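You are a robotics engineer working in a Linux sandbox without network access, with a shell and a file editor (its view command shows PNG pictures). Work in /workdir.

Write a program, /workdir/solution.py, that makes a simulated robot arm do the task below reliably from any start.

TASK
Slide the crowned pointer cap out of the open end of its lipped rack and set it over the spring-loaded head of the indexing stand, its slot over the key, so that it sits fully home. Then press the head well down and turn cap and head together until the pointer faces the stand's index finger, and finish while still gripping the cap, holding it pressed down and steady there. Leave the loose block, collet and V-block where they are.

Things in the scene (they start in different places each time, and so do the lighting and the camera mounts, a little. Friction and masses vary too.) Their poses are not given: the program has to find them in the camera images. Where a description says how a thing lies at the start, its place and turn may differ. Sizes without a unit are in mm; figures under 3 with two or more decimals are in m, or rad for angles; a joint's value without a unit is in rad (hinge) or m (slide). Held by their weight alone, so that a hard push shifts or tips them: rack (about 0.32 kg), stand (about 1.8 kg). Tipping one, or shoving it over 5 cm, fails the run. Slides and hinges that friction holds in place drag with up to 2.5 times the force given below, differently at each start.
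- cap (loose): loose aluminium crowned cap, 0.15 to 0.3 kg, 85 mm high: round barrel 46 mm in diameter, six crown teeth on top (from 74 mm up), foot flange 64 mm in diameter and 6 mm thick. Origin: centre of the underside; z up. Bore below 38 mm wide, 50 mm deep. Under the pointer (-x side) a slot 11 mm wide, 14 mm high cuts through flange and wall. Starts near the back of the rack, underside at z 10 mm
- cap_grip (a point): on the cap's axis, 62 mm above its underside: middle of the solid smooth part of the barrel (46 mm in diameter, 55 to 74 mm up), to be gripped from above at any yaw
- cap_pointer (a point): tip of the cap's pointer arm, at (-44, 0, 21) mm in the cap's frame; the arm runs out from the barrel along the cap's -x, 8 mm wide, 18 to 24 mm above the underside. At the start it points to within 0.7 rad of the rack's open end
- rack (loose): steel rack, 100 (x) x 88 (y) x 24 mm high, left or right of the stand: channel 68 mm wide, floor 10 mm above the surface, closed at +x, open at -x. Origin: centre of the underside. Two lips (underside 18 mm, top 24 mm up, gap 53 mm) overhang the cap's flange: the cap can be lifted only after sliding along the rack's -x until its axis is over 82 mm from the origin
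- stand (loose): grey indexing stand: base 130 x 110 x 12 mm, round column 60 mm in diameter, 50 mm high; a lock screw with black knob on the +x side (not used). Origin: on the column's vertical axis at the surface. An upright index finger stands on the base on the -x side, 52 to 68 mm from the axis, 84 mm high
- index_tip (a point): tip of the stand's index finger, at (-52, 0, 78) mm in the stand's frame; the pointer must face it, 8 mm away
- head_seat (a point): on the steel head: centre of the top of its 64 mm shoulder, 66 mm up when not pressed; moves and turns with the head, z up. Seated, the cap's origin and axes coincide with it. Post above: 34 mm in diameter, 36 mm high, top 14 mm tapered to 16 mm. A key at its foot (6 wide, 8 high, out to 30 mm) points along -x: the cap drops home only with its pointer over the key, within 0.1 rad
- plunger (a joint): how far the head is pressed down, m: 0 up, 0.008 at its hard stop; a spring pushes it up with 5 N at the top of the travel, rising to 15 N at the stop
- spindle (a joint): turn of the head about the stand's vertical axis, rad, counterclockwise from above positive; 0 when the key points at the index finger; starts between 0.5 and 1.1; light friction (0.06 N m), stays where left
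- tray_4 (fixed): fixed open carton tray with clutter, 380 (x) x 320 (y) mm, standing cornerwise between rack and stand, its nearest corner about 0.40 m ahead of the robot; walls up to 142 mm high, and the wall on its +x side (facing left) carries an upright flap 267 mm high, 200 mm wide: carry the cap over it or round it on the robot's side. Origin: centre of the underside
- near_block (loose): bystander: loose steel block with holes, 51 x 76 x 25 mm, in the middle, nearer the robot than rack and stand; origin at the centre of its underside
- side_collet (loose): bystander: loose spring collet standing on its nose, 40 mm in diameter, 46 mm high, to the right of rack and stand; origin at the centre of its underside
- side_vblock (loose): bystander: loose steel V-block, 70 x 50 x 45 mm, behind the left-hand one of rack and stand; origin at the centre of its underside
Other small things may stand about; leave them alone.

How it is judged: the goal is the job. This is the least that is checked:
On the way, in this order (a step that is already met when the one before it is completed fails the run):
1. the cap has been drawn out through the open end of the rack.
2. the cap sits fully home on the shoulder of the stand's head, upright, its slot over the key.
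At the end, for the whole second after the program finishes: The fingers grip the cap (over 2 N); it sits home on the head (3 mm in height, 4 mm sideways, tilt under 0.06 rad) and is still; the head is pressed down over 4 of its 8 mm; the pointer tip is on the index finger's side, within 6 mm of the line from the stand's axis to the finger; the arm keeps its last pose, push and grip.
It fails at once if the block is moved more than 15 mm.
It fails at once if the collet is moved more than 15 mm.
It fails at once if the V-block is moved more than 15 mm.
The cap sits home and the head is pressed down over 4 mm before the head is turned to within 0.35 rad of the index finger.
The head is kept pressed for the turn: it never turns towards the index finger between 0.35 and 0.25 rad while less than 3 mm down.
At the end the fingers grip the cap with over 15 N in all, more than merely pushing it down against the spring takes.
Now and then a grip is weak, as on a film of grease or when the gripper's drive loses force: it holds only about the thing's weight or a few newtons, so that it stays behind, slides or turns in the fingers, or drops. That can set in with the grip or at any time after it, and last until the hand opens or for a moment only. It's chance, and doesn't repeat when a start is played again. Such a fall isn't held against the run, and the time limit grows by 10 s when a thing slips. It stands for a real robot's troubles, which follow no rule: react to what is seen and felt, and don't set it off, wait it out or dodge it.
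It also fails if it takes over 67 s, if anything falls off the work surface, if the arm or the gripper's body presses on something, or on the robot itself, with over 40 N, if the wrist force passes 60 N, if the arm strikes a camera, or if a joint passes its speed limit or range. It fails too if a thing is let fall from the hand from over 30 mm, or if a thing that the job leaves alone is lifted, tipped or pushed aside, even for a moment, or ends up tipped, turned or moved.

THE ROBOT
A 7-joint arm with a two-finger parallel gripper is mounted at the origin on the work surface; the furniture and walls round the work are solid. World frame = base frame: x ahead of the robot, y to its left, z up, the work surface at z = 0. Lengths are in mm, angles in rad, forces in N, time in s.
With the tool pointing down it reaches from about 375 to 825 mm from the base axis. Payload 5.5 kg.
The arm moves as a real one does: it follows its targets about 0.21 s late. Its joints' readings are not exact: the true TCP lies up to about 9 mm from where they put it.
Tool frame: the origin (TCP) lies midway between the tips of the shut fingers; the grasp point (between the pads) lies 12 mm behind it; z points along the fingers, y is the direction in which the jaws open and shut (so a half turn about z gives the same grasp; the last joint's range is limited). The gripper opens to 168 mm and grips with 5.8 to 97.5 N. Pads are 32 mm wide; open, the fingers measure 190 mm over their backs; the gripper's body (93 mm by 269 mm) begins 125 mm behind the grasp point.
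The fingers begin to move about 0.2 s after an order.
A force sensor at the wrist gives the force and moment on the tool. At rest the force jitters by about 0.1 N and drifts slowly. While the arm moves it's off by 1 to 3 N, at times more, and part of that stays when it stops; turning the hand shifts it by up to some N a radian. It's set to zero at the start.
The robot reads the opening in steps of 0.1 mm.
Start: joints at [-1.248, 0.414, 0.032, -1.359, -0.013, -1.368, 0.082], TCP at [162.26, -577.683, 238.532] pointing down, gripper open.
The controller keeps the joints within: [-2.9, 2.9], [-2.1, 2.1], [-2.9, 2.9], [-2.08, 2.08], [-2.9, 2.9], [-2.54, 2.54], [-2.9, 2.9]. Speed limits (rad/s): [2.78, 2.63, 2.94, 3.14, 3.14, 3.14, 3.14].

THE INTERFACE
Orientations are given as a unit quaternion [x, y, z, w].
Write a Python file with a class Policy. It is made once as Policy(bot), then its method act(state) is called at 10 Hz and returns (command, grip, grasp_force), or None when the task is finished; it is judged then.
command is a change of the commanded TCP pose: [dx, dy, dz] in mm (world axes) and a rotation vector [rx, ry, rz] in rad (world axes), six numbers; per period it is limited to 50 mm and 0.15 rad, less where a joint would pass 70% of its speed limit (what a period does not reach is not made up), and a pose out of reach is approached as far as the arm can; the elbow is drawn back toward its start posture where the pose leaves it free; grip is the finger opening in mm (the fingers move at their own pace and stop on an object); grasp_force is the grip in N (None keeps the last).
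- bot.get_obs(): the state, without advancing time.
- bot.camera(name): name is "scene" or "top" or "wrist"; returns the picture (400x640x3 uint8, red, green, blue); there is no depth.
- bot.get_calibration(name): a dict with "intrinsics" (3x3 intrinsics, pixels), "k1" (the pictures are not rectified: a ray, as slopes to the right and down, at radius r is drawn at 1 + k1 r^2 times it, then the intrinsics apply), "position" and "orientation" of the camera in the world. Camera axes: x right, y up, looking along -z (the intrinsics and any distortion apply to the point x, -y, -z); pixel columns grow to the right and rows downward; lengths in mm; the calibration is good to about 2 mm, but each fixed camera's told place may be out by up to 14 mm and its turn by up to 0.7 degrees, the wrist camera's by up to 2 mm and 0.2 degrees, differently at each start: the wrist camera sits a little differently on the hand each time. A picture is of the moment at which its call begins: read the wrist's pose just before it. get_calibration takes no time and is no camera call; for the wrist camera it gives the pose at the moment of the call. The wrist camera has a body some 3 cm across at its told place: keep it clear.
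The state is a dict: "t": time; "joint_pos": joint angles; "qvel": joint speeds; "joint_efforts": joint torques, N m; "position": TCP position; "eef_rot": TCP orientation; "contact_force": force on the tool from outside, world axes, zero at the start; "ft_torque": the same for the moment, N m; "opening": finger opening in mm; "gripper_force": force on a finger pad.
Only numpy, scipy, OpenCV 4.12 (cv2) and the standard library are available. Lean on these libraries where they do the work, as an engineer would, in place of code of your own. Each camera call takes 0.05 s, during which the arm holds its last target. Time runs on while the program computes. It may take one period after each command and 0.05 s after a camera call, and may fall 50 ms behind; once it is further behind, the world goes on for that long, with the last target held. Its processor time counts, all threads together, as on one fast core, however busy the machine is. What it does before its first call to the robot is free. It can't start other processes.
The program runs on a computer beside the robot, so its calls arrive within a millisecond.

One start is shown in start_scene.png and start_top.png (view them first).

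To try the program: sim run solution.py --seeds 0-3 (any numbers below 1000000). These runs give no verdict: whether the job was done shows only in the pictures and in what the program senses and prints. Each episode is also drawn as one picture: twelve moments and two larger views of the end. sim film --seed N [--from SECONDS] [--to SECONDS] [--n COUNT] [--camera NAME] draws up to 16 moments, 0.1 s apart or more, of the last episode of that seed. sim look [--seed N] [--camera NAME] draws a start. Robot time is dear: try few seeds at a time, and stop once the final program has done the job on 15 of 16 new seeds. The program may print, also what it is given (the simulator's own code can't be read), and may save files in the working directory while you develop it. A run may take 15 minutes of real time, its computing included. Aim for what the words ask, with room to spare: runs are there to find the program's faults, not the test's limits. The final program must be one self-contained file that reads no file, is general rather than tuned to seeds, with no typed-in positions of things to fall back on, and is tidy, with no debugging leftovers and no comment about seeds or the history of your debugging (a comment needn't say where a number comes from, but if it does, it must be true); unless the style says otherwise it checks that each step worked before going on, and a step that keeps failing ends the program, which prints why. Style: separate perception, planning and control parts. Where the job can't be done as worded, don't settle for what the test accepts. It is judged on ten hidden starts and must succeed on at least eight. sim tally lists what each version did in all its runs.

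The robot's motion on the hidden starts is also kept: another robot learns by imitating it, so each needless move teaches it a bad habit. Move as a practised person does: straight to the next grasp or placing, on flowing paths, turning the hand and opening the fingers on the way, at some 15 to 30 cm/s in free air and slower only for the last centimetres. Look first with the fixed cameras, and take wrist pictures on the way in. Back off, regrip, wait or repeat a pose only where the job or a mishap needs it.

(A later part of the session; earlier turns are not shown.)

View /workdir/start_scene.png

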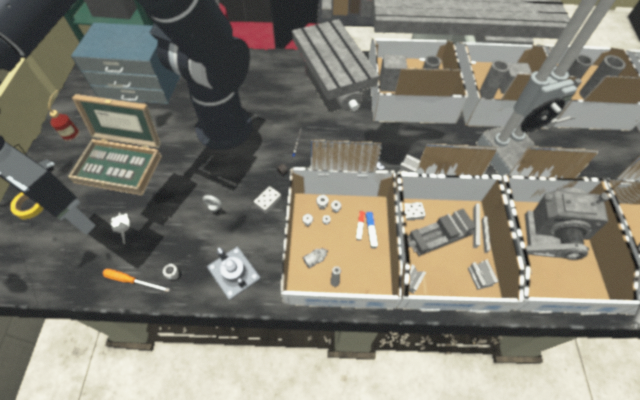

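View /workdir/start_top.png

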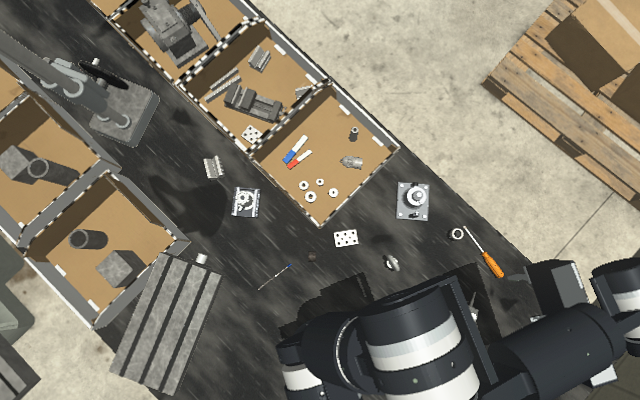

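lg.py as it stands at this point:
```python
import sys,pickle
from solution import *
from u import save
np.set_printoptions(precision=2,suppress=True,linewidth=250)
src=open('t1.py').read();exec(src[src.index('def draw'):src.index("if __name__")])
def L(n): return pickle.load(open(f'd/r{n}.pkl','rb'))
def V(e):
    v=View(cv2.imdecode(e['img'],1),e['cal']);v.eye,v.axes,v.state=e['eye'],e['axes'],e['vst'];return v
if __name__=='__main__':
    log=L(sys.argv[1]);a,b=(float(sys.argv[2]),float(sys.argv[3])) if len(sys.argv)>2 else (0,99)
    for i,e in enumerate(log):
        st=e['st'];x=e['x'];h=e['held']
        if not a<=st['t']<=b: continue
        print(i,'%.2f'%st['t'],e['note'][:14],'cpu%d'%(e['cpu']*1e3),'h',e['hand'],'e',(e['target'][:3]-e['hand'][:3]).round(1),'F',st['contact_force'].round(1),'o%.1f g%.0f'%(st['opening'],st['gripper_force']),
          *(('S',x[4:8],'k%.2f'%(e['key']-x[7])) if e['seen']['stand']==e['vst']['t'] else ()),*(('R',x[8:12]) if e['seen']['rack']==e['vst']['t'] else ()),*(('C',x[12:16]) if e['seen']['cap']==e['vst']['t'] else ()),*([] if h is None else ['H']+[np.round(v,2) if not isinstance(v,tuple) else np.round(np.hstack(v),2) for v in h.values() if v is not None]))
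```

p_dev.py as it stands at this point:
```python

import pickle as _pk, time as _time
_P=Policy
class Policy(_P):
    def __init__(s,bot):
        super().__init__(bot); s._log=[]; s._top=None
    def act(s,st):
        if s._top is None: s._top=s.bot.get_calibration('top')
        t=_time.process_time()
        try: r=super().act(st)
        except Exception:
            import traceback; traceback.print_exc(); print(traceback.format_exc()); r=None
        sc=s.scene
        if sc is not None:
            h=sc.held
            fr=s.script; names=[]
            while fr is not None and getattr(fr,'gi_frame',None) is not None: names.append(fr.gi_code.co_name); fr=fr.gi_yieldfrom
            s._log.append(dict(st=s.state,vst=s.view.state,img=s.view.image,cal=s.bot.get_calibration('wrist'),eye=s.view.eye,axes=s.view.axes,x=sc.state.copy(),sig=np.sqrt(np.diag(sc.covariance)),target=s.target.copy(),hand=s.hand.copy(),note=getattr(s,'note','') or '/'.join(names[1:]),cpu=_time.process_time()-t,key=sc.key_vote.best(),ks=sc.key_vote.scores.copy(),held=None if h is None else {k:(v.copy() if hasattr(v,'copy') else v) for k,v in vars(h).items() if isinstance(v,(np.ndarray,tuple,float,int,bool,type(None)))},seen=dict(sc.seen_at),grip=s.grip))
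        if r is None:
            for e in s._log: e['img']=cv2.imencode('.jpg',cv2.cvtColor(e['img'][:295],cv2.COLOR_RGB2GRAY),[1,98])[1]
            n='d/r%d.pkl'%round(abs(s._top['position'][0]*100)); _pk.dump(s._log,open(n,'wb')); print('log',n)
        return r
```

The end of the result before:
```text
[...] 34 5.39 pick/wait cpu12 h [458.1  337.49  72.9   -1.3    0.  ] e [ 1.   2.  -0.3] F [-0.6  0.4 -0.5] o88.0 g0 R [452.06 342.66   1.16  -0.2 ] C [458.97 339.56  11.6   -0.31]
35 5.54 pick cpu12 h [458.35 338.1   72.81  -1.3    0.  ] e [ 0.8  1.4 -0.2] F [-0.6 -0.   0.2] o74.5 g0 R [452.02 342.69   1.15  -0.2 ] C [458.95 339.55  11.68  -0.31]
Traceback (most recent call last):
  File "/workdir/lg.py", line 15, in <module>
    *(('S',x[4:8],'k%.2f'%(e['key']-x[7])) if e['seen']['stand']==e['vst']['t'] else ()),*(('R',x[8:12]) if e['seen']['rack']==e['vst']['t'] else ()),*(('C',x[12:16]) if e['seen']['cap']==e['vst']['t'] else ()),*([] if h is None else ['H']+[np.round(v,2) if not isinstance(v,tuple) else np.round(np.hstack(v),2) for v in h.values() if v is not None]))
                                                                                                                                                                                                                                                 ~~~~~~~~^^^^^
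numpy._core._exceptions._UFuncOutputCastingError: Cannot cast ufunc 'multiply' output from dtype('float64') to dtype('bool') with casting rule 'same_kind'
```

```bash
cd /workdir; python3 - <<'E'
s=open('lg.py').read()
s=s[:s.index("if __name__=='__main__'")]+'''
def f(a,n=1): return ' '.join(('%.*f'%(n if i!=3 else 2,v)) for i,v in enumerate(a))
if __name__=='__main__':
    log=L(sys.argv[1]);a,b=(float(sys.argv[2]),float(sys.argv[3])) if len(sys.argv)>2 else (0,99)
    for i,e in enumerate(log):
        st=e['st'];x=e['x'];h=e['held'];t=e['vst']['t']
        if not a<=st['t']<=b: continue
        o='%d %.2f %s h %s |e %s |F %s |o%.1f g%.0f'%(i,st['t'],e['note'][:9],f(e['hand'][:4]),f(e['target'][:3]-e['hand'][:3]),f(st['contact_force']),st['opening'],st['gripper_force'])
        if e['seen']['stand']==t:o+=' |S %s k%.2f'%(f(x[4:8]),e['key']-x[7])
        if e['seen']['rack']==t:o+=' |R '+f(x[8:12])
        if e['seen']['cap']==t:o+=' |C '+f(x[12:16])
        if h:
            o+=' |H '+f(h['pose'])+(' SL' if h['sliding'] else '')+(' UNSEEN' if h['unseen'] else '')
            if h.get('dbg'):o+=' (%s s%.2f)'%(f(h['dbg'][0]),h['dbg'][1])
            if e['note'].startswith('draw'):o+=' in '+f(to_local(x[8:12],compose(e['hand'][:4],h['pose'])[:3]))
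        print(o)
'''
open('lg.py','w').write(s)
E
python3 lg.py 33070 3.6 6.5;python3 lg.py 32398 5.5 19
```

```text
23 3.73 pick h 549.6 -301.4 72.5 -1.25 |e 1.0 0.2 -0.4 |F 0.3 0.8 0.1 |o74.5 g0 |R 551.0 -301.5 0.7 0.24 |C 550.6 -301.0 11.0 0.01
24 3.88 draw_out/ h 548.8 -300.9 71.7 -1.25 |e 1.7 -0.3 0.5 |F -0.4 0.4 2.5 |o45.3 g70 |R 551.0 -301.5 0.6 0.24 |C 550.6 -301.0 11.0 0.01 |H 0.7 1.7 -60.7 1.26 in -0.3 0.6 10.4
25 4.03 draw_out/ h 549.5 -301.0 72.0 -1.25 |e -1.9 -0.9 0.9 |F -0.0 1.0 -1.9 |o45.3 g70 |R 550.9 -301.6 0.6 0.24 |H 0.5 1.7 -60.7 1.26 (0.5 1.7 -60.7 1.25 s0.76) in 0.5 0.5 10.7
35 5.54 pick h 458.4 338.1 72.8 -1.30 |e 0.8 1.4 -0.2 |F -0.6 -0.0 0.2 |o74.5 g0 |R 452.0 342.7 1.2 -0.20 |C 458.9 339.6 11.7 -0.31
36 5.69 draw_out/ h 459.0 338.8 73.1 -1.30 |e 0.2 0.8 -0.3 |F 0.5 -0.3 0.7 |o45.3 g70 |R 452.0 342.7 1.2 -0.20 |C 459.0 339.5 11.8 -0.31 |H -0.7 0.1 -61.3 0.99 in 7.5 -1.8 10.6
37 5.84 draw_out/ h 459.1 339.0 73.1 -1.30 |e -1.0 1.6 0.9 |F 0.1 -0.5 -0.2 |o45.3 g70 |R 451.7 342.7 1.2 -0.19 |H -0.8 -0.4 -61.3 1.00 (-0.8 -0.4 -61.3 1.01 s0.54) in 7.2 -1.7 10.6
Traceback (most recent call last):
  File "/workdir/lg.py", line 21, in <module>
    o+=' |H '+f(h['pose'])+(' SL' if h['sliding'] else '')+(' UNSEEN' if h['unseen'] else '')
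                                     ~^^^^^^^^^^^
KeyError: 'sliding'
Traceback (most recent call last):
  File "/workdir/lg.py", line 21, in <module>
    o+=' |H '+f(h['pose'])+(' SL' if h['sliding'] else '')+(' UNSEEN' if h['unseen'] else '')
                                     ~^^^^^^^^^^^
KeyError: 'sliding'
```

```bash
cd /workdir; sed -i "s/h\['sliding'\]/h.get('sliding')/" lg.py; sed -i 's/float,int,bool,/float,int,bool,np.bool_,/' p_dev.py; python3 lg.py 33070 3.6 6.5;python3 lg.py 32398 5.5 19
```

```text
23 3.73 pick h 549.6 -301.4 72.5 -1.25 |e 1.0 0.2 -0.4 |F 0.3 0.8 0.1 |o74.5 g0 |R 551.0 -301.5 0.7 0.24 |C 550.6 -301.0 11.0 0.01
24 3.88 draw_out/ h 548.8 -300.9 71.7 -1.25 |e 1.7 -0.3 0.5 |F -0.4 0.4 2.5 |o45.3 g70 |R 551.0 -301.5 0.6 0.24 |C 550.6 -301.0 11.0 0.01 |H 0.7 1.7 -60.7 1.26 in -0.3 0.6 10.4
25 4.03 draw_out/ h 549.5 -301.0 72.0 -1.25 |e -1.9 -0.9 0.9 |F -0.0 1.0 -1.9 |o45.3 g70 |R 550.9 -301.6 0.6 0.24 |H 0.5 1.7 -60.7 1.26 (0.5 1.7 -60.7 1.25 s0.76) in 0.5 0.5 10.7
26 4.18 draw_out/ h 549.8 -301.3 72.4 -1.25 |e -13.1 -3.4 0.7 |F 0.2 0.9 -1.9 |o45.3 g70 |R 550.8 -301.7 0.6 0.24 |H 0.5 1.7 -60.7 1.26 (0.5 1.7 -60.7 1.25 s0.74) in 0.9 0.3 11.0
27 4.33 draw_out/ h 548.7 -302.7 72.4 -1.25 |e -28.2 -5.8 0.0 |F 1.3 0.8 -1.0 |o45.3 g70 |R 550.7 -301.5 0.5 0.24 |H 0.5 1.7 -60.7 1.25 (0.6 1.8 -60.7 1.25 s0.76) in -0.5 -1.0 11.1
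28 4.48 draw_out/ h 539.1 -303.3 71.7 -1.25 |e -33.8 -8.8 0.0 |F 1.3 1.4 -1.5 |o45.3 g70 |R 551.1 -301.5 0.5 0.23 |H 0.5 1.7 -60.7 1.25 (0.5 1.7 -60.7 1.25 s0.75) in -10.4 0.7 10.5
29 4.63 draw_out/ h 524.0 -306.4 72.6 -1.25 |e -34.3 -9.5 -0.8 |F 2.4 1.0 -1.5 |o45.3 g70 |R 551.2 -301.5 0.5 0.24 |H 0.5 1.7 -60.7 1.25 (0.5 1.7 -60.7 1.25 s0.73) in -25.9 1.2 11.4
30 4.78 draw_out/ h 508.3 -311.5 72.9 -1.25 |e -32.9 -7.8 -1.2 |F 0.7 -0.1 -1.8 |o45.3 g70 |R 551.4 -301.4 0.4 0.23 |H 0.5 1.7 -60.7 1.25 (0.5 1.6 -60.7 1.25 s0.76) in -42.5 -0.1 11.7
31 4.93 draw_out/ h 492.6 -315.6 72.5 -1.25 |e -26.8 -6.1 -0.8 |F 0.0 0.5 -1.7 |o45.3 g70 |R 551.7 -301.4 0.5 0.24 |H 0.5 1.7 -60.7 1.25 (0.5 1.7 -60.7 1.25 s0.74) in -59.0 -0.3 11.3
32 5.08 draw_out/ h 478.5 -319.1 72.5 -1.25 |e -13.3 -2.7 -0.7 |F -0.7 1.2 -1.7 |o45.3 g70 |R 551.6 -301.2 0.5 0.24 |H 0.5 1.7 -60.7 1.25 (0.6 1.8 -60.7 1.25 s0.67) in -73.5 -0.6 11.2
33 5.23 seat/foll h 468.9 -321.5 72.6 -1.25 |e -3.7 -0.2 -0.4 |F -0.4 1.4 -2.1 |o45.3 g70 |R 551.5 -301.2 0.6 0.24 |H 0.5 1.7 -60.7 1.25 (0.6 1.8 -60.7 1.25 s0.68)
34 5.38 seat/foll h 466.2 -322.5 72.6 -1.25 |e -1.0 0.7 5.7 |F -0.1 0.6 -2.2 |o45.3 g70 |R 551.4 -301.3 0.6 0.24 |H 0.5 1.7 -60.7 1.25 (0.5 1.8 -60.7 1.25 s0.69)
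35 5.53 seat/foll h 464.9 -323.5 72.9 -1.25 |e 0.3 1.7 22.1 |F -0.0 0.6 -1.9 |o45.3 g70 |R 551.4 -301.2 0.7 0.24 |H 0.5 1.7 -60.7 1.25 (0.6 1.8 -60.7 1.25 s0.66)
36 5.68 seat/foll h 462.5 -322.2 77.4 -1.25 |e 2.2 1.6 47.5 |F -0.7 1.3 -4.3 |o45.3 g70 |R 551.4 -301.2 0.7 0.24 |H 0.5 1.7 -60.7 1.25 (0.6 1.8 -60.7 1.25 s0.67)
37 5.83 seat/foll h 463.9 -321.8 94.0 -1.25 |e -3.0 10.5 58.1 |F 0.4 0.6 -3.4 |o45.3 g70 |R 551.4 -301.3 0.8 0.24 |H 0.5 1.7 -60.7 1.25 (0.6 1.7 -60.7 1.25 s0.68)
38 5.98 seat/foll h 464.7 -320.5 120.3 -1.25 |e -13.5 33.0 51.6 |F -1.3 -1.5 -2.9 |o45.3 g70 |R 551.4 -301.5 0.8 0.24 |H 0.5 1.7 -60.7 1.25 (0.6 1.7 -60.7 1.25 s0.68)
39 6.13 seat/foll h 461.7 -312.2 146.9 -1.23 |e -23.7 56.4 38.4 |F 0.8 -0.2 -3.2 |o45.3 g70 |R 551.5 -301.8 0.9 0.24 |H 0.5 1.7 -60.7 1.25 (0.5 1.7 -60.7 1.25 s0.65)
40 6.28 seat/foll h 456.3 -292.7 170.0 -1.21 |e -34.3 75.9 29.3 |F 2.0 -1.5 -0.7 |o45.3 g70 |R 551.6 -302.0 0.9 0.24 |H 0.5 1.7 -60.7 1.25 (0.4 1.6 -60.7 1.25 s0.68)
41 6.43 seat/foll h 443.0 -262.2 185.4 -1.16 |e -35.0 79.4 26.2 |F 2.3 0.2 -1.1 |o45.3 g70 |R 551.9 -302.2 1.0 0.24 |H 0.5 1.7 -60.7 1.25 (0.4 1.6 -60.7 1.25 s0.70)
35 5.54 pick h 458.4 338.1 72.8 -1.30 |e 0.8 1.4 -0.2 |F -0.6 -0.0 0.2 |o74.5 g0 |R 452.0 342.7 1.2 -0.20 |C 458.9 339.6 11.7 -0.31
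36 5.69 draw_out/ h 459.0 338.8 73.1 -1.30 |e 0.2 0.8 -0.3 |F 0.5 -0.3 0.7 |o45.3 g70 |R 452.0 342.7 1.2 -0.20 |C 459.0 339.5 11.8 -0.31 |H -0.7 0.1 -61.3 0.99 in 7.5 -1.8 10.6
37 5.84 draw_out/ h 459.1 339.0 73.1 -1.30 |e -1.0 1.6 0.9 |F 0.1 -0.5 -0.2 |o45.3 g70 |R 451.7 342.7 1.2 -0.19 |H -0.8 -0.4 -61.3 1.00 (-0.8 -0.4 -61.3 1.01 s0.54) in 7.2 -1.7 10.6
38 5.99 draw_out/ h 459.2 339.4 73.4 -1.30 |e -11.0 3.5 1.1 |F 0.3 -0.3 -0.7 |o45.9 g8 |R 451.5 342.8 1.2 -0.19 |H -0.8 -0.4 -61.3 1.00 (-0.8 -0.4 -61.3 1.02 s0.55) in 7.5 -1.4 10.9
39 6.14 draw_out/ h 457.4 340.6 73.7 -1.30 |e -25.5 5.5 0.2 |F 0.9 -0.7 0.2 |o45.9 g7 |R 451.7 342.7 1.2 -0.19 |H -0.8 -0.4 -61.3 1.01 (-0.2 -0.3 -61.3 1.01 s0.52) in 5.3 -0.5 11.2
40 6.29 draw_out/ h 449.7 343.6 73.3 -1.30 |e -33.3 5.7 -0.1 |F 2.5 -0.5 0.3 |o45.9 g7 |R 451.7 342.8 1.2 -0.20 |H -0.7 -0.4 -61.3 1.01 (-0.0 -0.3 -61.3 1.02 s0.55) in -2.8 0.8 10.8
41 6.44 draw_out/ h 434.0 345.8 73.6 -1.30 |e -33.5 6.8 -0.5 |F 1.3 0.3 -0.3 |o45.9 g7 |R 451.5 342.9 1.3 -0.20 |H -0.7 -0.4 -61.3 1.01 (0.4 -0.4 -61.3 1.01 s0.54) in -18.4 -0.3 11.1
42 6.59 draw_out/ h 418.7 349.2 74.2 -1.30 |e -32.9 7.0 -1.1 |F 1.0 -0.9 -1.0 |o45.9 g7 |R 451.9 343.2 1.2 -0.20 |H 0.0 -0.4 -64.3 1.00 (0.0 -0.4 -64.3 1.00 s0.61) in -34.0 -0.9 8.7
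43 6.74 draw_out/ h 403.3 352.3 74.0 -1.30 |e -32.8 7.5 -0.9 |F 2.4 -0.2 -0.2 |o45.9 g7 |R 451.8 343.5 1.1 -0.20 |H 0.5 -0.2 -62.6 1.00 (0.5 -0.2 -62.6 1.00 s0.58) in -49.2 -1.3 10.3
44 6.89 draw_out/ h 388.5 355.8 73.9 -1.30 |e -21.8 5.1 -0.8 |F 1.8 -0.7 4.7 |o45.2 g70 |R 451.9 343.7 0.9 -0.20 |H 0.5 -0.2 -62.6 1.00 (0.5 -0.3 -62.6 0.99 s0.53) in -64.5 -1.0 10.3
45 7.04 draw_out h 374.5 358.9 73.9 -1.30 |e -7.8 2.6 -0.8 |F -0.5 0.8 -0.6 |o45.2 g70 |R 451.9 343.9 0.8 -0.20 |H 0.5 -0.2 -62.6 1.00 (0.6 -0.2 -62.6 0.99 s0.53) in -78.8 -1.0 10.4
46 7.19 seat/foll h 368.3 360.5 73.7 -1.30 |e -1.6 1.0 -0.1 |F -0.3 0.0 -2.1 |o45.2 g70 |R 452.4 344.0 0.7 -0.20 |H 0.5 -0.2 -62.6 1.00 (0.6 -0.1 -62.6 0.99 s0.52)
47 7.34 seat/foll h 366.9 360.2 73.7 -1.30 |e -0.2 1.3 5.9 |F -0.6 0.1 -2.2 |o45.2 g70 |R 452.4 344.0 0.6 -0.20 |H 0.5 -0.2 -62.6 1.00 (0.6 0.0 -62.6 0.99 s0.54)
48 7.49 seat/foll h 366.3 360.0 74.2 -1.30 |e 0.4 1.5 22.1 |F -0.2 -0.6 -2.6 |o45.2 g70 |R 452.4 344.0 0.5 -0.20 |H 0.5 -0.2 -62.6 0.99 (0.7 -0.1 -62.6 0.98 s0.55)
49 7.64 seat/foll h 366.2 360.6 79.0 -1.30 |e 0.4 -0.3 47.1 |F 0.1 -0.6 -3.4 |o45.2 g70 |R 452.4 344.0 0.5 -0.20 |H 0.5 -0.2 -62.6 0.99 (0.6 -0.2 -62.6 1.00 s0.51)
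50 7.79 seat/foll h 366.2 360.4 95.1 -1.30 |e -0.1 -10.6 57.1 |F -1.0 0.4 -4.1 |o45.2 g70 |R 452.4 344.0 0.5 -0.20 |H 0.5 -0.2 -62.6 0.99 (0.5 -0.1 -62.6 0.99 s0.58)
51 7.94 seat/foll h 367.1 359.7 121.3 -1.30 |e -2.4 -36.3 47.8 |F -0.8 0.7 -3.0 |o45.2 g70 |R 452.5 344.0 0.5 -0.20 |H 0.5 -0.2 -62.6 0.99 (0.5 -0.2 -62.6 0.99 s0.56)
52 8.09 seat/foll h 365.7 352.1 146.6 -1.28 |e -2.8 -64.0 32.1 |F -0.2 3.0 0.4 |o45.2 g70 |R 452.7 343.8 0.4 -0.20 |H 0.5 -0.2 -62.6 0.99 (0.6 -0.1 -62.6 0.99 s0.56)
53 8.24 seat/foll h 366.7 332.0 167.2 -1.24 |e -6.1 -87.3 20.9 |F 0.8 3.2 -1.7 |o45.2 g70 |R 452.9 343.5 0.4 -0.20 |H 0.5 -0.2 -62.6 0.99 (0.6 -0.2 -62.6 0.98 s0.52)
54 8.39 seat/foll h 365.3 297.9 179.2 -1.20 |e -6.6 -91.0 16.9 |F 1.5 2.2 -3.5 |o45.2 g70 |R 453.2 343.2 0.3 -0.20 |H 0.5 -0.2 -62.6 0.99 (0.6 -0.3 -62.6 0.99 s0.53)
55 8.54 seat/foll h 363.9 257.1 189.2 -1.15 |e -7.3 -90.9 15.7 |F 2.3 1.5 -2.6 |o45.2 g70 |R 453.0 342.8 0.3 -0.20 |H 0.5 -0.2 -62.6 0.99 (0.4 -0.4 -62.6 0.98 s0.50)
56 8.69 seat/foll h 362.4 217.7 198.1 -1.10 |e -8.0 -94.9 15.8 |F 1.4 0.8 -3.2 |o45.2 g70 |R 453.0 342.4 0.3 -0.19 |H 0.5 -0.2 -62.6 0.99 (0.4 -0.4 -62.6 1.00 s0.47)
57 8.84 seat/foll h 360.8 177.1 206.7 -1.04 |e -7.9 -92.2 13.7 |F -1.7 0.3 -1.4 |o45.2 g70 |R 452.9 341.9 0.3 -0.19 |H 0.5 -0.2 -62.6 0.99 (0.3 -0.4 -62.6 1.00 s0.50)
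58 8.99 seat/foll h 359.2 135.1 215.4 -0.99 |e -7.1 -91.1 8.7 |F -2.0 0.3 -1.4 |o45.2 g70 |R 453.0 341.4 0.3 -0.19 |H 0.5 -0.2 -62.6 0.99 (0.1 -0.6 -62.6 0.99 s0.51)
59 9.14 seat/foll h 357.7 96.2 222.1 -0.94 |e -5.3 -96.0 2.8 |F 1.5 0.3 -2.4 |o45.2 g70 |H 0.5 -0.3 -62.6 0.99 (0.3 -0.5 -62.6 1.01 s0.53)
60 9.29 seat/foll h 356.7 56.1 225.8 -0.88 |e -0.3 -95.9 -1.5 |F 1.3 2.0 -1.4 |o45.2 g70 |H 0.5 -0.3 -62.6 0.99 (-0.0 -0.5 -62.6 0.98 s0.53)
61 9.44 seat/foll h 355.2 12.8 226.4 -0.83 |e 13.7 -90.4 -4.3 |F 1.3 1.8 -1.7 |o45.2 g70 |H 0.4 -0.3 -62.6 0.99 (0.2 -0.5 -62.6 1.00 s0.60)
62 9.59 seat/foll h 359.3 -28.4 227.5 -0.78 |e 28.4 -82.3 -8.6 |F -0.8 -0.7 -2.7 |o45.2 g70 |S 471.5 -238.3 1.1 -0.44 k0.96 |H 0.4 -0.3 -62.6 0.99 (0.3 -0.5 -62.6 1.00 s0.57)
63 9.74 seat/foll h 368.0 -65.6 225.9 -0.73 |e 42.5 -80.2 -10.8 |F -0.3 0.5 -3.1 |o45.2 g70 |S 471.3 -238.8 1.3 -0.44 k0.96 |H 0.4 -0.3 -62.6 1.00 (0.4 -0.3 -62.6 1.00 s0.53)
64 9.89 seat/foll h 385.2 -99.9 223.2 -0.67 |e 48.0 -81.1 -11.9 |F -0.9 1.3 -2.7 |o45.2 g70 |S 470.9 -239.7 1.5 -0.44 k0.96 |H 0.4 -0.3 -62.6 1.00 (0.2 -0.3 -62.6 0.99 s0.56)
65 10.04 seat/foll h 406.9 -134.9 220.0 -0.62 |e 47.5 -80.0 -13.8 |F -0.4 3.9 -1.0 |o45.2 g70 |S 470.6 -240.8 1.7 -0.44 k0.96 |H 0.4 -0.3 -62.6 0.99 (0.1 -0.1 -62.6 0.99 s0.58)
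66 10.19 seat/foll h 429.5 -173.5 216.6 -0.57 |e 36.6 -61.0 -18.5 |F -2.4 -0.1 -2.3 |o45.2 g70 |S 470.0 -241.8 1.7 -0.44 k0.96 |H 0.4 -0.3 -62.6 0.99 (0.1 -0.0 -62.6 0.99 s0.56)
67 10.34 seat/foll h 450.7 -206.8 211.2 -0.52 |e 18.5 -34.1 -24.9 |F 1.0 0.3 -1.6 |o45.2 g70 |S 469.2 -242.1 1.6 -0.44 k0.96 |H 0.4 -0.3 -62.6 0.99 (-0.3 -0.2 -62.6 0.99 s0.60)
68 10.49 seat/foll h 461.3 -228.5 202.6 -0.49 |e 7.4 -13.1 -28.7 |F -0.1 0.3 -1.4 |o45.2 g70 |S 468.4 -242.2 1.5 -0.44 k0.96 |H 0.3 -0.2 -62.6 0.99 (0.0 0.1 -62.6 0.98 s0.62)
69 10.64 seat/foll h 466.9 -238.1 191.5 -0.48 |e 1.4 -3.6 -30.9 |F 0.5 0.8 -3.3 |o45.2 g70 |S 468.1 -242.0 1.4 -0.44 k0.96 |H 0.3 -0.2 -62.6 0.99 (-0.1 0.1 -62.6 0.97 s0.64)
70 10.79 seat/foll h 470.5 -240.8 179.4 -0.47 |e -2.6 -0.8 -30.0 |F 0.4 0.4 -1.5 |o45.2 g70 |S 467.9 -242.0 1.3 -0.44 k0.96 |H 0.3 -0.2 -62.6 0.99 (-0.2 0.1 -62.6 0.97 s0.63)
71 10.94 seat/foll h 468.9 -240.9 165.0 -0.46 |e -1.2 -0.6 -22.9 |F -0.2 0.7 -1.6 |o45.2 g70 |S 467.7 -241.8 1.2 -0.44 k0.96 |H 0.3 -0.2 -62.6 0.98 (-0.2 0.1 -62.6 0.97 s0.65)
72 11.09 seat/foll h 468.2 -241.3 153.0 -0.46 |e -0.6 -0.2 -14.3 |F -0.7 1.1 -1.9 |o45.2 g70 |S 467.6 -241.7 1.2 -0.44 k0.96 |H 0.2 -0.2 -62.6 0.98 (-0.3 0.1 -62.6 0.97 s0.62)
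73 11.24 seat/foll h 467.9 -241.1 144.8 -0.46 |e -0.5 -0.3 -8.5 |F -0.2 0.6 -2.1 |o45.2 g70 |S 467.5 -241.6 1.1 -0.44 k0.96 |H 0.2 -0.2 -62.6 0.98 (-0.1 -0.1 -62.6 0.98 s0.62)
74 11.39 seat/foll h 468.1 -240.8 140.4 -0.46 |e -0.8 -0.6 -6.5 |F -0.2 0.6 -2.2 |o45.2 g70 |S 467.4 -241.5 1.1 -0.44 k0.96 |H 0.2 -0.2 -62.6 0.98 (0.1 -0.2 -62.6 0.99 s0.63)
75 11.54 seat/foll h 467.9 -241.3 137.6 -0.46 |e -0.6 0.0 -6.2 |F 0.3 0.7 -1.8 |o45.2 g70 |S 467.3 -241.5 1.1 -0.44 k0.96 |H 0.2 -0.2 -62.6 0.98 (0.2 -0.2 -62.6 0.99 s0.57)
76 11.69 seat/foll h 467.6 -241.4 135.0 -0.46 |e -0.4 0.2 -6.0 |F 0.0 1.0 -2.2 |o45.2 g70 |S 467.3 -241.4 1.0 -0.44 k0.96 |H 0.2 -0.2 -62.6 0.99 (0.2 -0.1 -62.6 1.00 s0.59)
77 11.84 seat/foll h 467.4 -241.5 132.4 -0.46 |e -0.3 0.3 -5.4 |F 0.4 0.6 -1.9 |o45.2 g70 |S 467.2 -241.4 1.0 -0.44 k0.96 |H 0.2 -0.2 -62.6 0.99 (0.2 -0.2 -62.6 1.00 s0.57)
78 11.99 press h 467.3 -241.5 130.1 -0.46 |e -0.2 0.3 -5.0 |F -0.3 1.7 2.4 |o45.2 g70 |S 467.2 -241.4 1.0 -0.44 k0.96 |H 0.2 -0.2 -62.6 0.99 (0.1 0.2 -62.6 0.97 s0.60)
79 12.14 press h 467.4 -241.5 128.2 -0.46 |e -0.3 0.4 -4.4 |F -0.3 2.2 3.8 |o45.2 g70 |S 467.2 -241.4 0.9 -0.43 k0.96 |H 0.2 -0.2 -62.6 0.99 (0.3 -0.1 -62.6 1.00 s0.65)
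80 12.29 press h 467.3 -241.5 126.3 -0.46 |e -0.3 0.4 -3.0 |F -0.2 1.9 6.2 |o45.2 g70 |S 467.2 -241.4 0.9 -0.43 k0.96 |H 0.2 -0.1 -62.6 0.99 (-0.0 0.2 -62.6 0.97 s0.59)
81 12.44 press h 467.3 -241.5 124.9 -0.46 |e -0.2 0.4 -1.7 |F 0.1 2.4 8.0 |o45.2 g70 |S 467.2 -241.3 0.8 -0.43 k0.96 |H 0.2 -0.1 -62.6 0.99 (0.2 -0.1 -62.6 1.00 s0.61)
82 12.59 press h 467.3 -241.5 123.8 -0.46 |e -0.2 0.4 -0.9 |F 0.0 2.3 9.0 |o45.2 g70 |S 467.2 -241.3 0.8 -0.43 k0.96 |H 0.2 -0.1 -62.6 0.99 (0.2 0.0 -62.6 1.00 s0.61)
83 12.74 turn_to_i h 467.3 -241.5 123.0 -0.46 |e -0.2 0.4 0.1 |F 0.7 2.8 10.4 |o45.2 g70 |S 467.2 -241.3 0.8 -0.43 k0.96 |H 0.2 -0.1 -62.6 0.99 (0.2 0.0 -62.6 1.00 s0.62)
84 12.89 turn_to_i h 467.3 -241.5 122.2 -0.46 |e -0.1 0.4 1.0 |F 0.8 3.0 11.1 |o45.2 g70 |S 467.3 -241.3 0.7 -0.43 k0.96 |H 0.2 -0.1 -62.6 0.99 (0.2 0.0 -62.6 1.00 s0.62)
85 13.04 turn_to_i h 467.3 -241.5 121.9 -0.48 |e -0.1 0.4 1.7 |F 0.9 2.0 13.7 |o45.2 g70 |S 467.3 -241.3 0.7 -0.43 k0.96 |H 0.2 -0.1 -62.6 0.99 (0.1 -0.0 -62.6 0.99 s0.62)
86 13.19 turn_to_i h 467.2 -241.6 121.9 -0.52 |e -0.0 0.5 1.9 |F 2.6 1.5 11.6 |o45.2 g70 |S 467.3 -241.3 0.7 -0.43 k0.96 |H 0.2 -0.1 -62.6 0.99 (-0.3 -0.0 -62.6 0.97 s0.63)
87 13.34 turn_to_i h 466.2 -242.1 122.5 -0.61 |e 1.2 1.1 1.2 |F 1.8 1.6 9.6 |o45.2 g70 |S 467.3 -241.2 0.7 -0.43 k0.96 |H 0.1 -0.1 -62.6 0.99 (-0.4 -0.1 -62.6 0.97 s0.59)
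88 13.49 turn_to_i h 466.6 -242.7 123.0 -0.72 |e 0.8 1.8 0.8 |F 2.9 1.0 9.7 |o45.2 g70 |S 467.4 -241.1 0.6 -0.43 k0.96 |H 0.1 -0.1 -62.6 0.99 (0.1 -0.1 -62.6 1.00 s0.58)
89 13.64 turn_to_i h 467.2 -242.9 122.9 -0.84 |e 0.4 2.2 1.0 |F 2.1 0.7 10.6 |o45.2 g70 |S 467.5 -240.8 0.6 -0.43 k0.96 |H 0.1 -0.1 -62.6 0.99 (0.2 -0.1 -62.6 1.00 s0.62)
90 13.79 turn_to_i h 467.6 -242.9 122.7 -0.95 |e 0.1 2.5 1.2 |F 1.3 1.0 10.4 |o45.2 g70 |S 467.7 -240.5 0.6 -0.43 k0.96 |H 0.2 -0.1 -62.6 0.99 (0.3 -0.2 -62.6 1.00 s0.53)
91 13.94 turn_to_i h 467.6 -242.5 122.7 -1.07 |e 0.3 2.5 1.3 |F 1.0 2.2 10.4 |o45.2 g70 |S 467.8 -240.2 0.6 -0.43 k0.96 |H 0.2 -0.1 -62.6 0.99 (0.3 -0.1 -62.6 1.00 s0.51)
92 14.09 turn_to_i h 467.7 -242.2 122.8 -1.19 |e 0.5 2.4 1.3 |F 2.1 1.7 10.3 |o45.2 g70 |S 468.1 -240.0 0.5 -0.44 k0.96 |H 0.2 -0.1 -62.6 0.99 (0.0 -0.1 -62.6 0.97 s0.59)
93 14.24 turn_to_i h 467.8 -242.0 122.8 -1.30 |e 0.6 2.4 1.3 |F 0.2 1.9 9.9 |o45.2 g70 |S 468.3 -239.8 0.5 -0.44 k0.96 |H 0.2 -0.1 -62.6 0.99 (0.2 -0.1 -62.6 0.99 s0.66)
94 14.39 turn_to_i h 467.9 -241.8 122.8 -1.38 |e 0.7 2.3 1.3 |F 0.8 1.6 9.7 |o45.2 g70 |S 468.5 -239.7 0.5 -0.44 k0.96 |H 0.2 -0.1 -62.6 0.99 (0.3 -0.0 -62.6 0.99 s0.62)
95 14.54 turn_to_i h 467.9 -241.7 122.8 -1.41 |e 0.7 2.2 1.3 |F 0.4 2.0 9.7 |o45.2 g70 |S 468.7 -239.6 0.4 -0.44 k0.96 |H 0.2 -0.1 -62.6 0.99 (0.2 -0.0 -62.6 0.99 s0.65)
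96 14.69 turn_to_i h 468.2 -241.5 122.5 -1.42 |e 0.4 2.0 1.6 |F -2.1 -1.1 10.8 |o45.2 g70 |S 468.7 -239.6 0.4 -0.44 k0.96 |H 0.2 -0.1 -62.6 0.99 (0.2 -0.0 -62.6 1.00 s0.62)
97 14.84  h 468.9 -241.6 122.1 -1.43 |e -0.3 2.1 2.0 |F -3.7 -1.9 10.6 |o45.2 g70 |S 468.8 -239.6 0.4 -0.44 k0.96 |H 0.2 -0.1 -62.6 0.99 (0.2 0.1 -62.6 1.00 s0.63)
```

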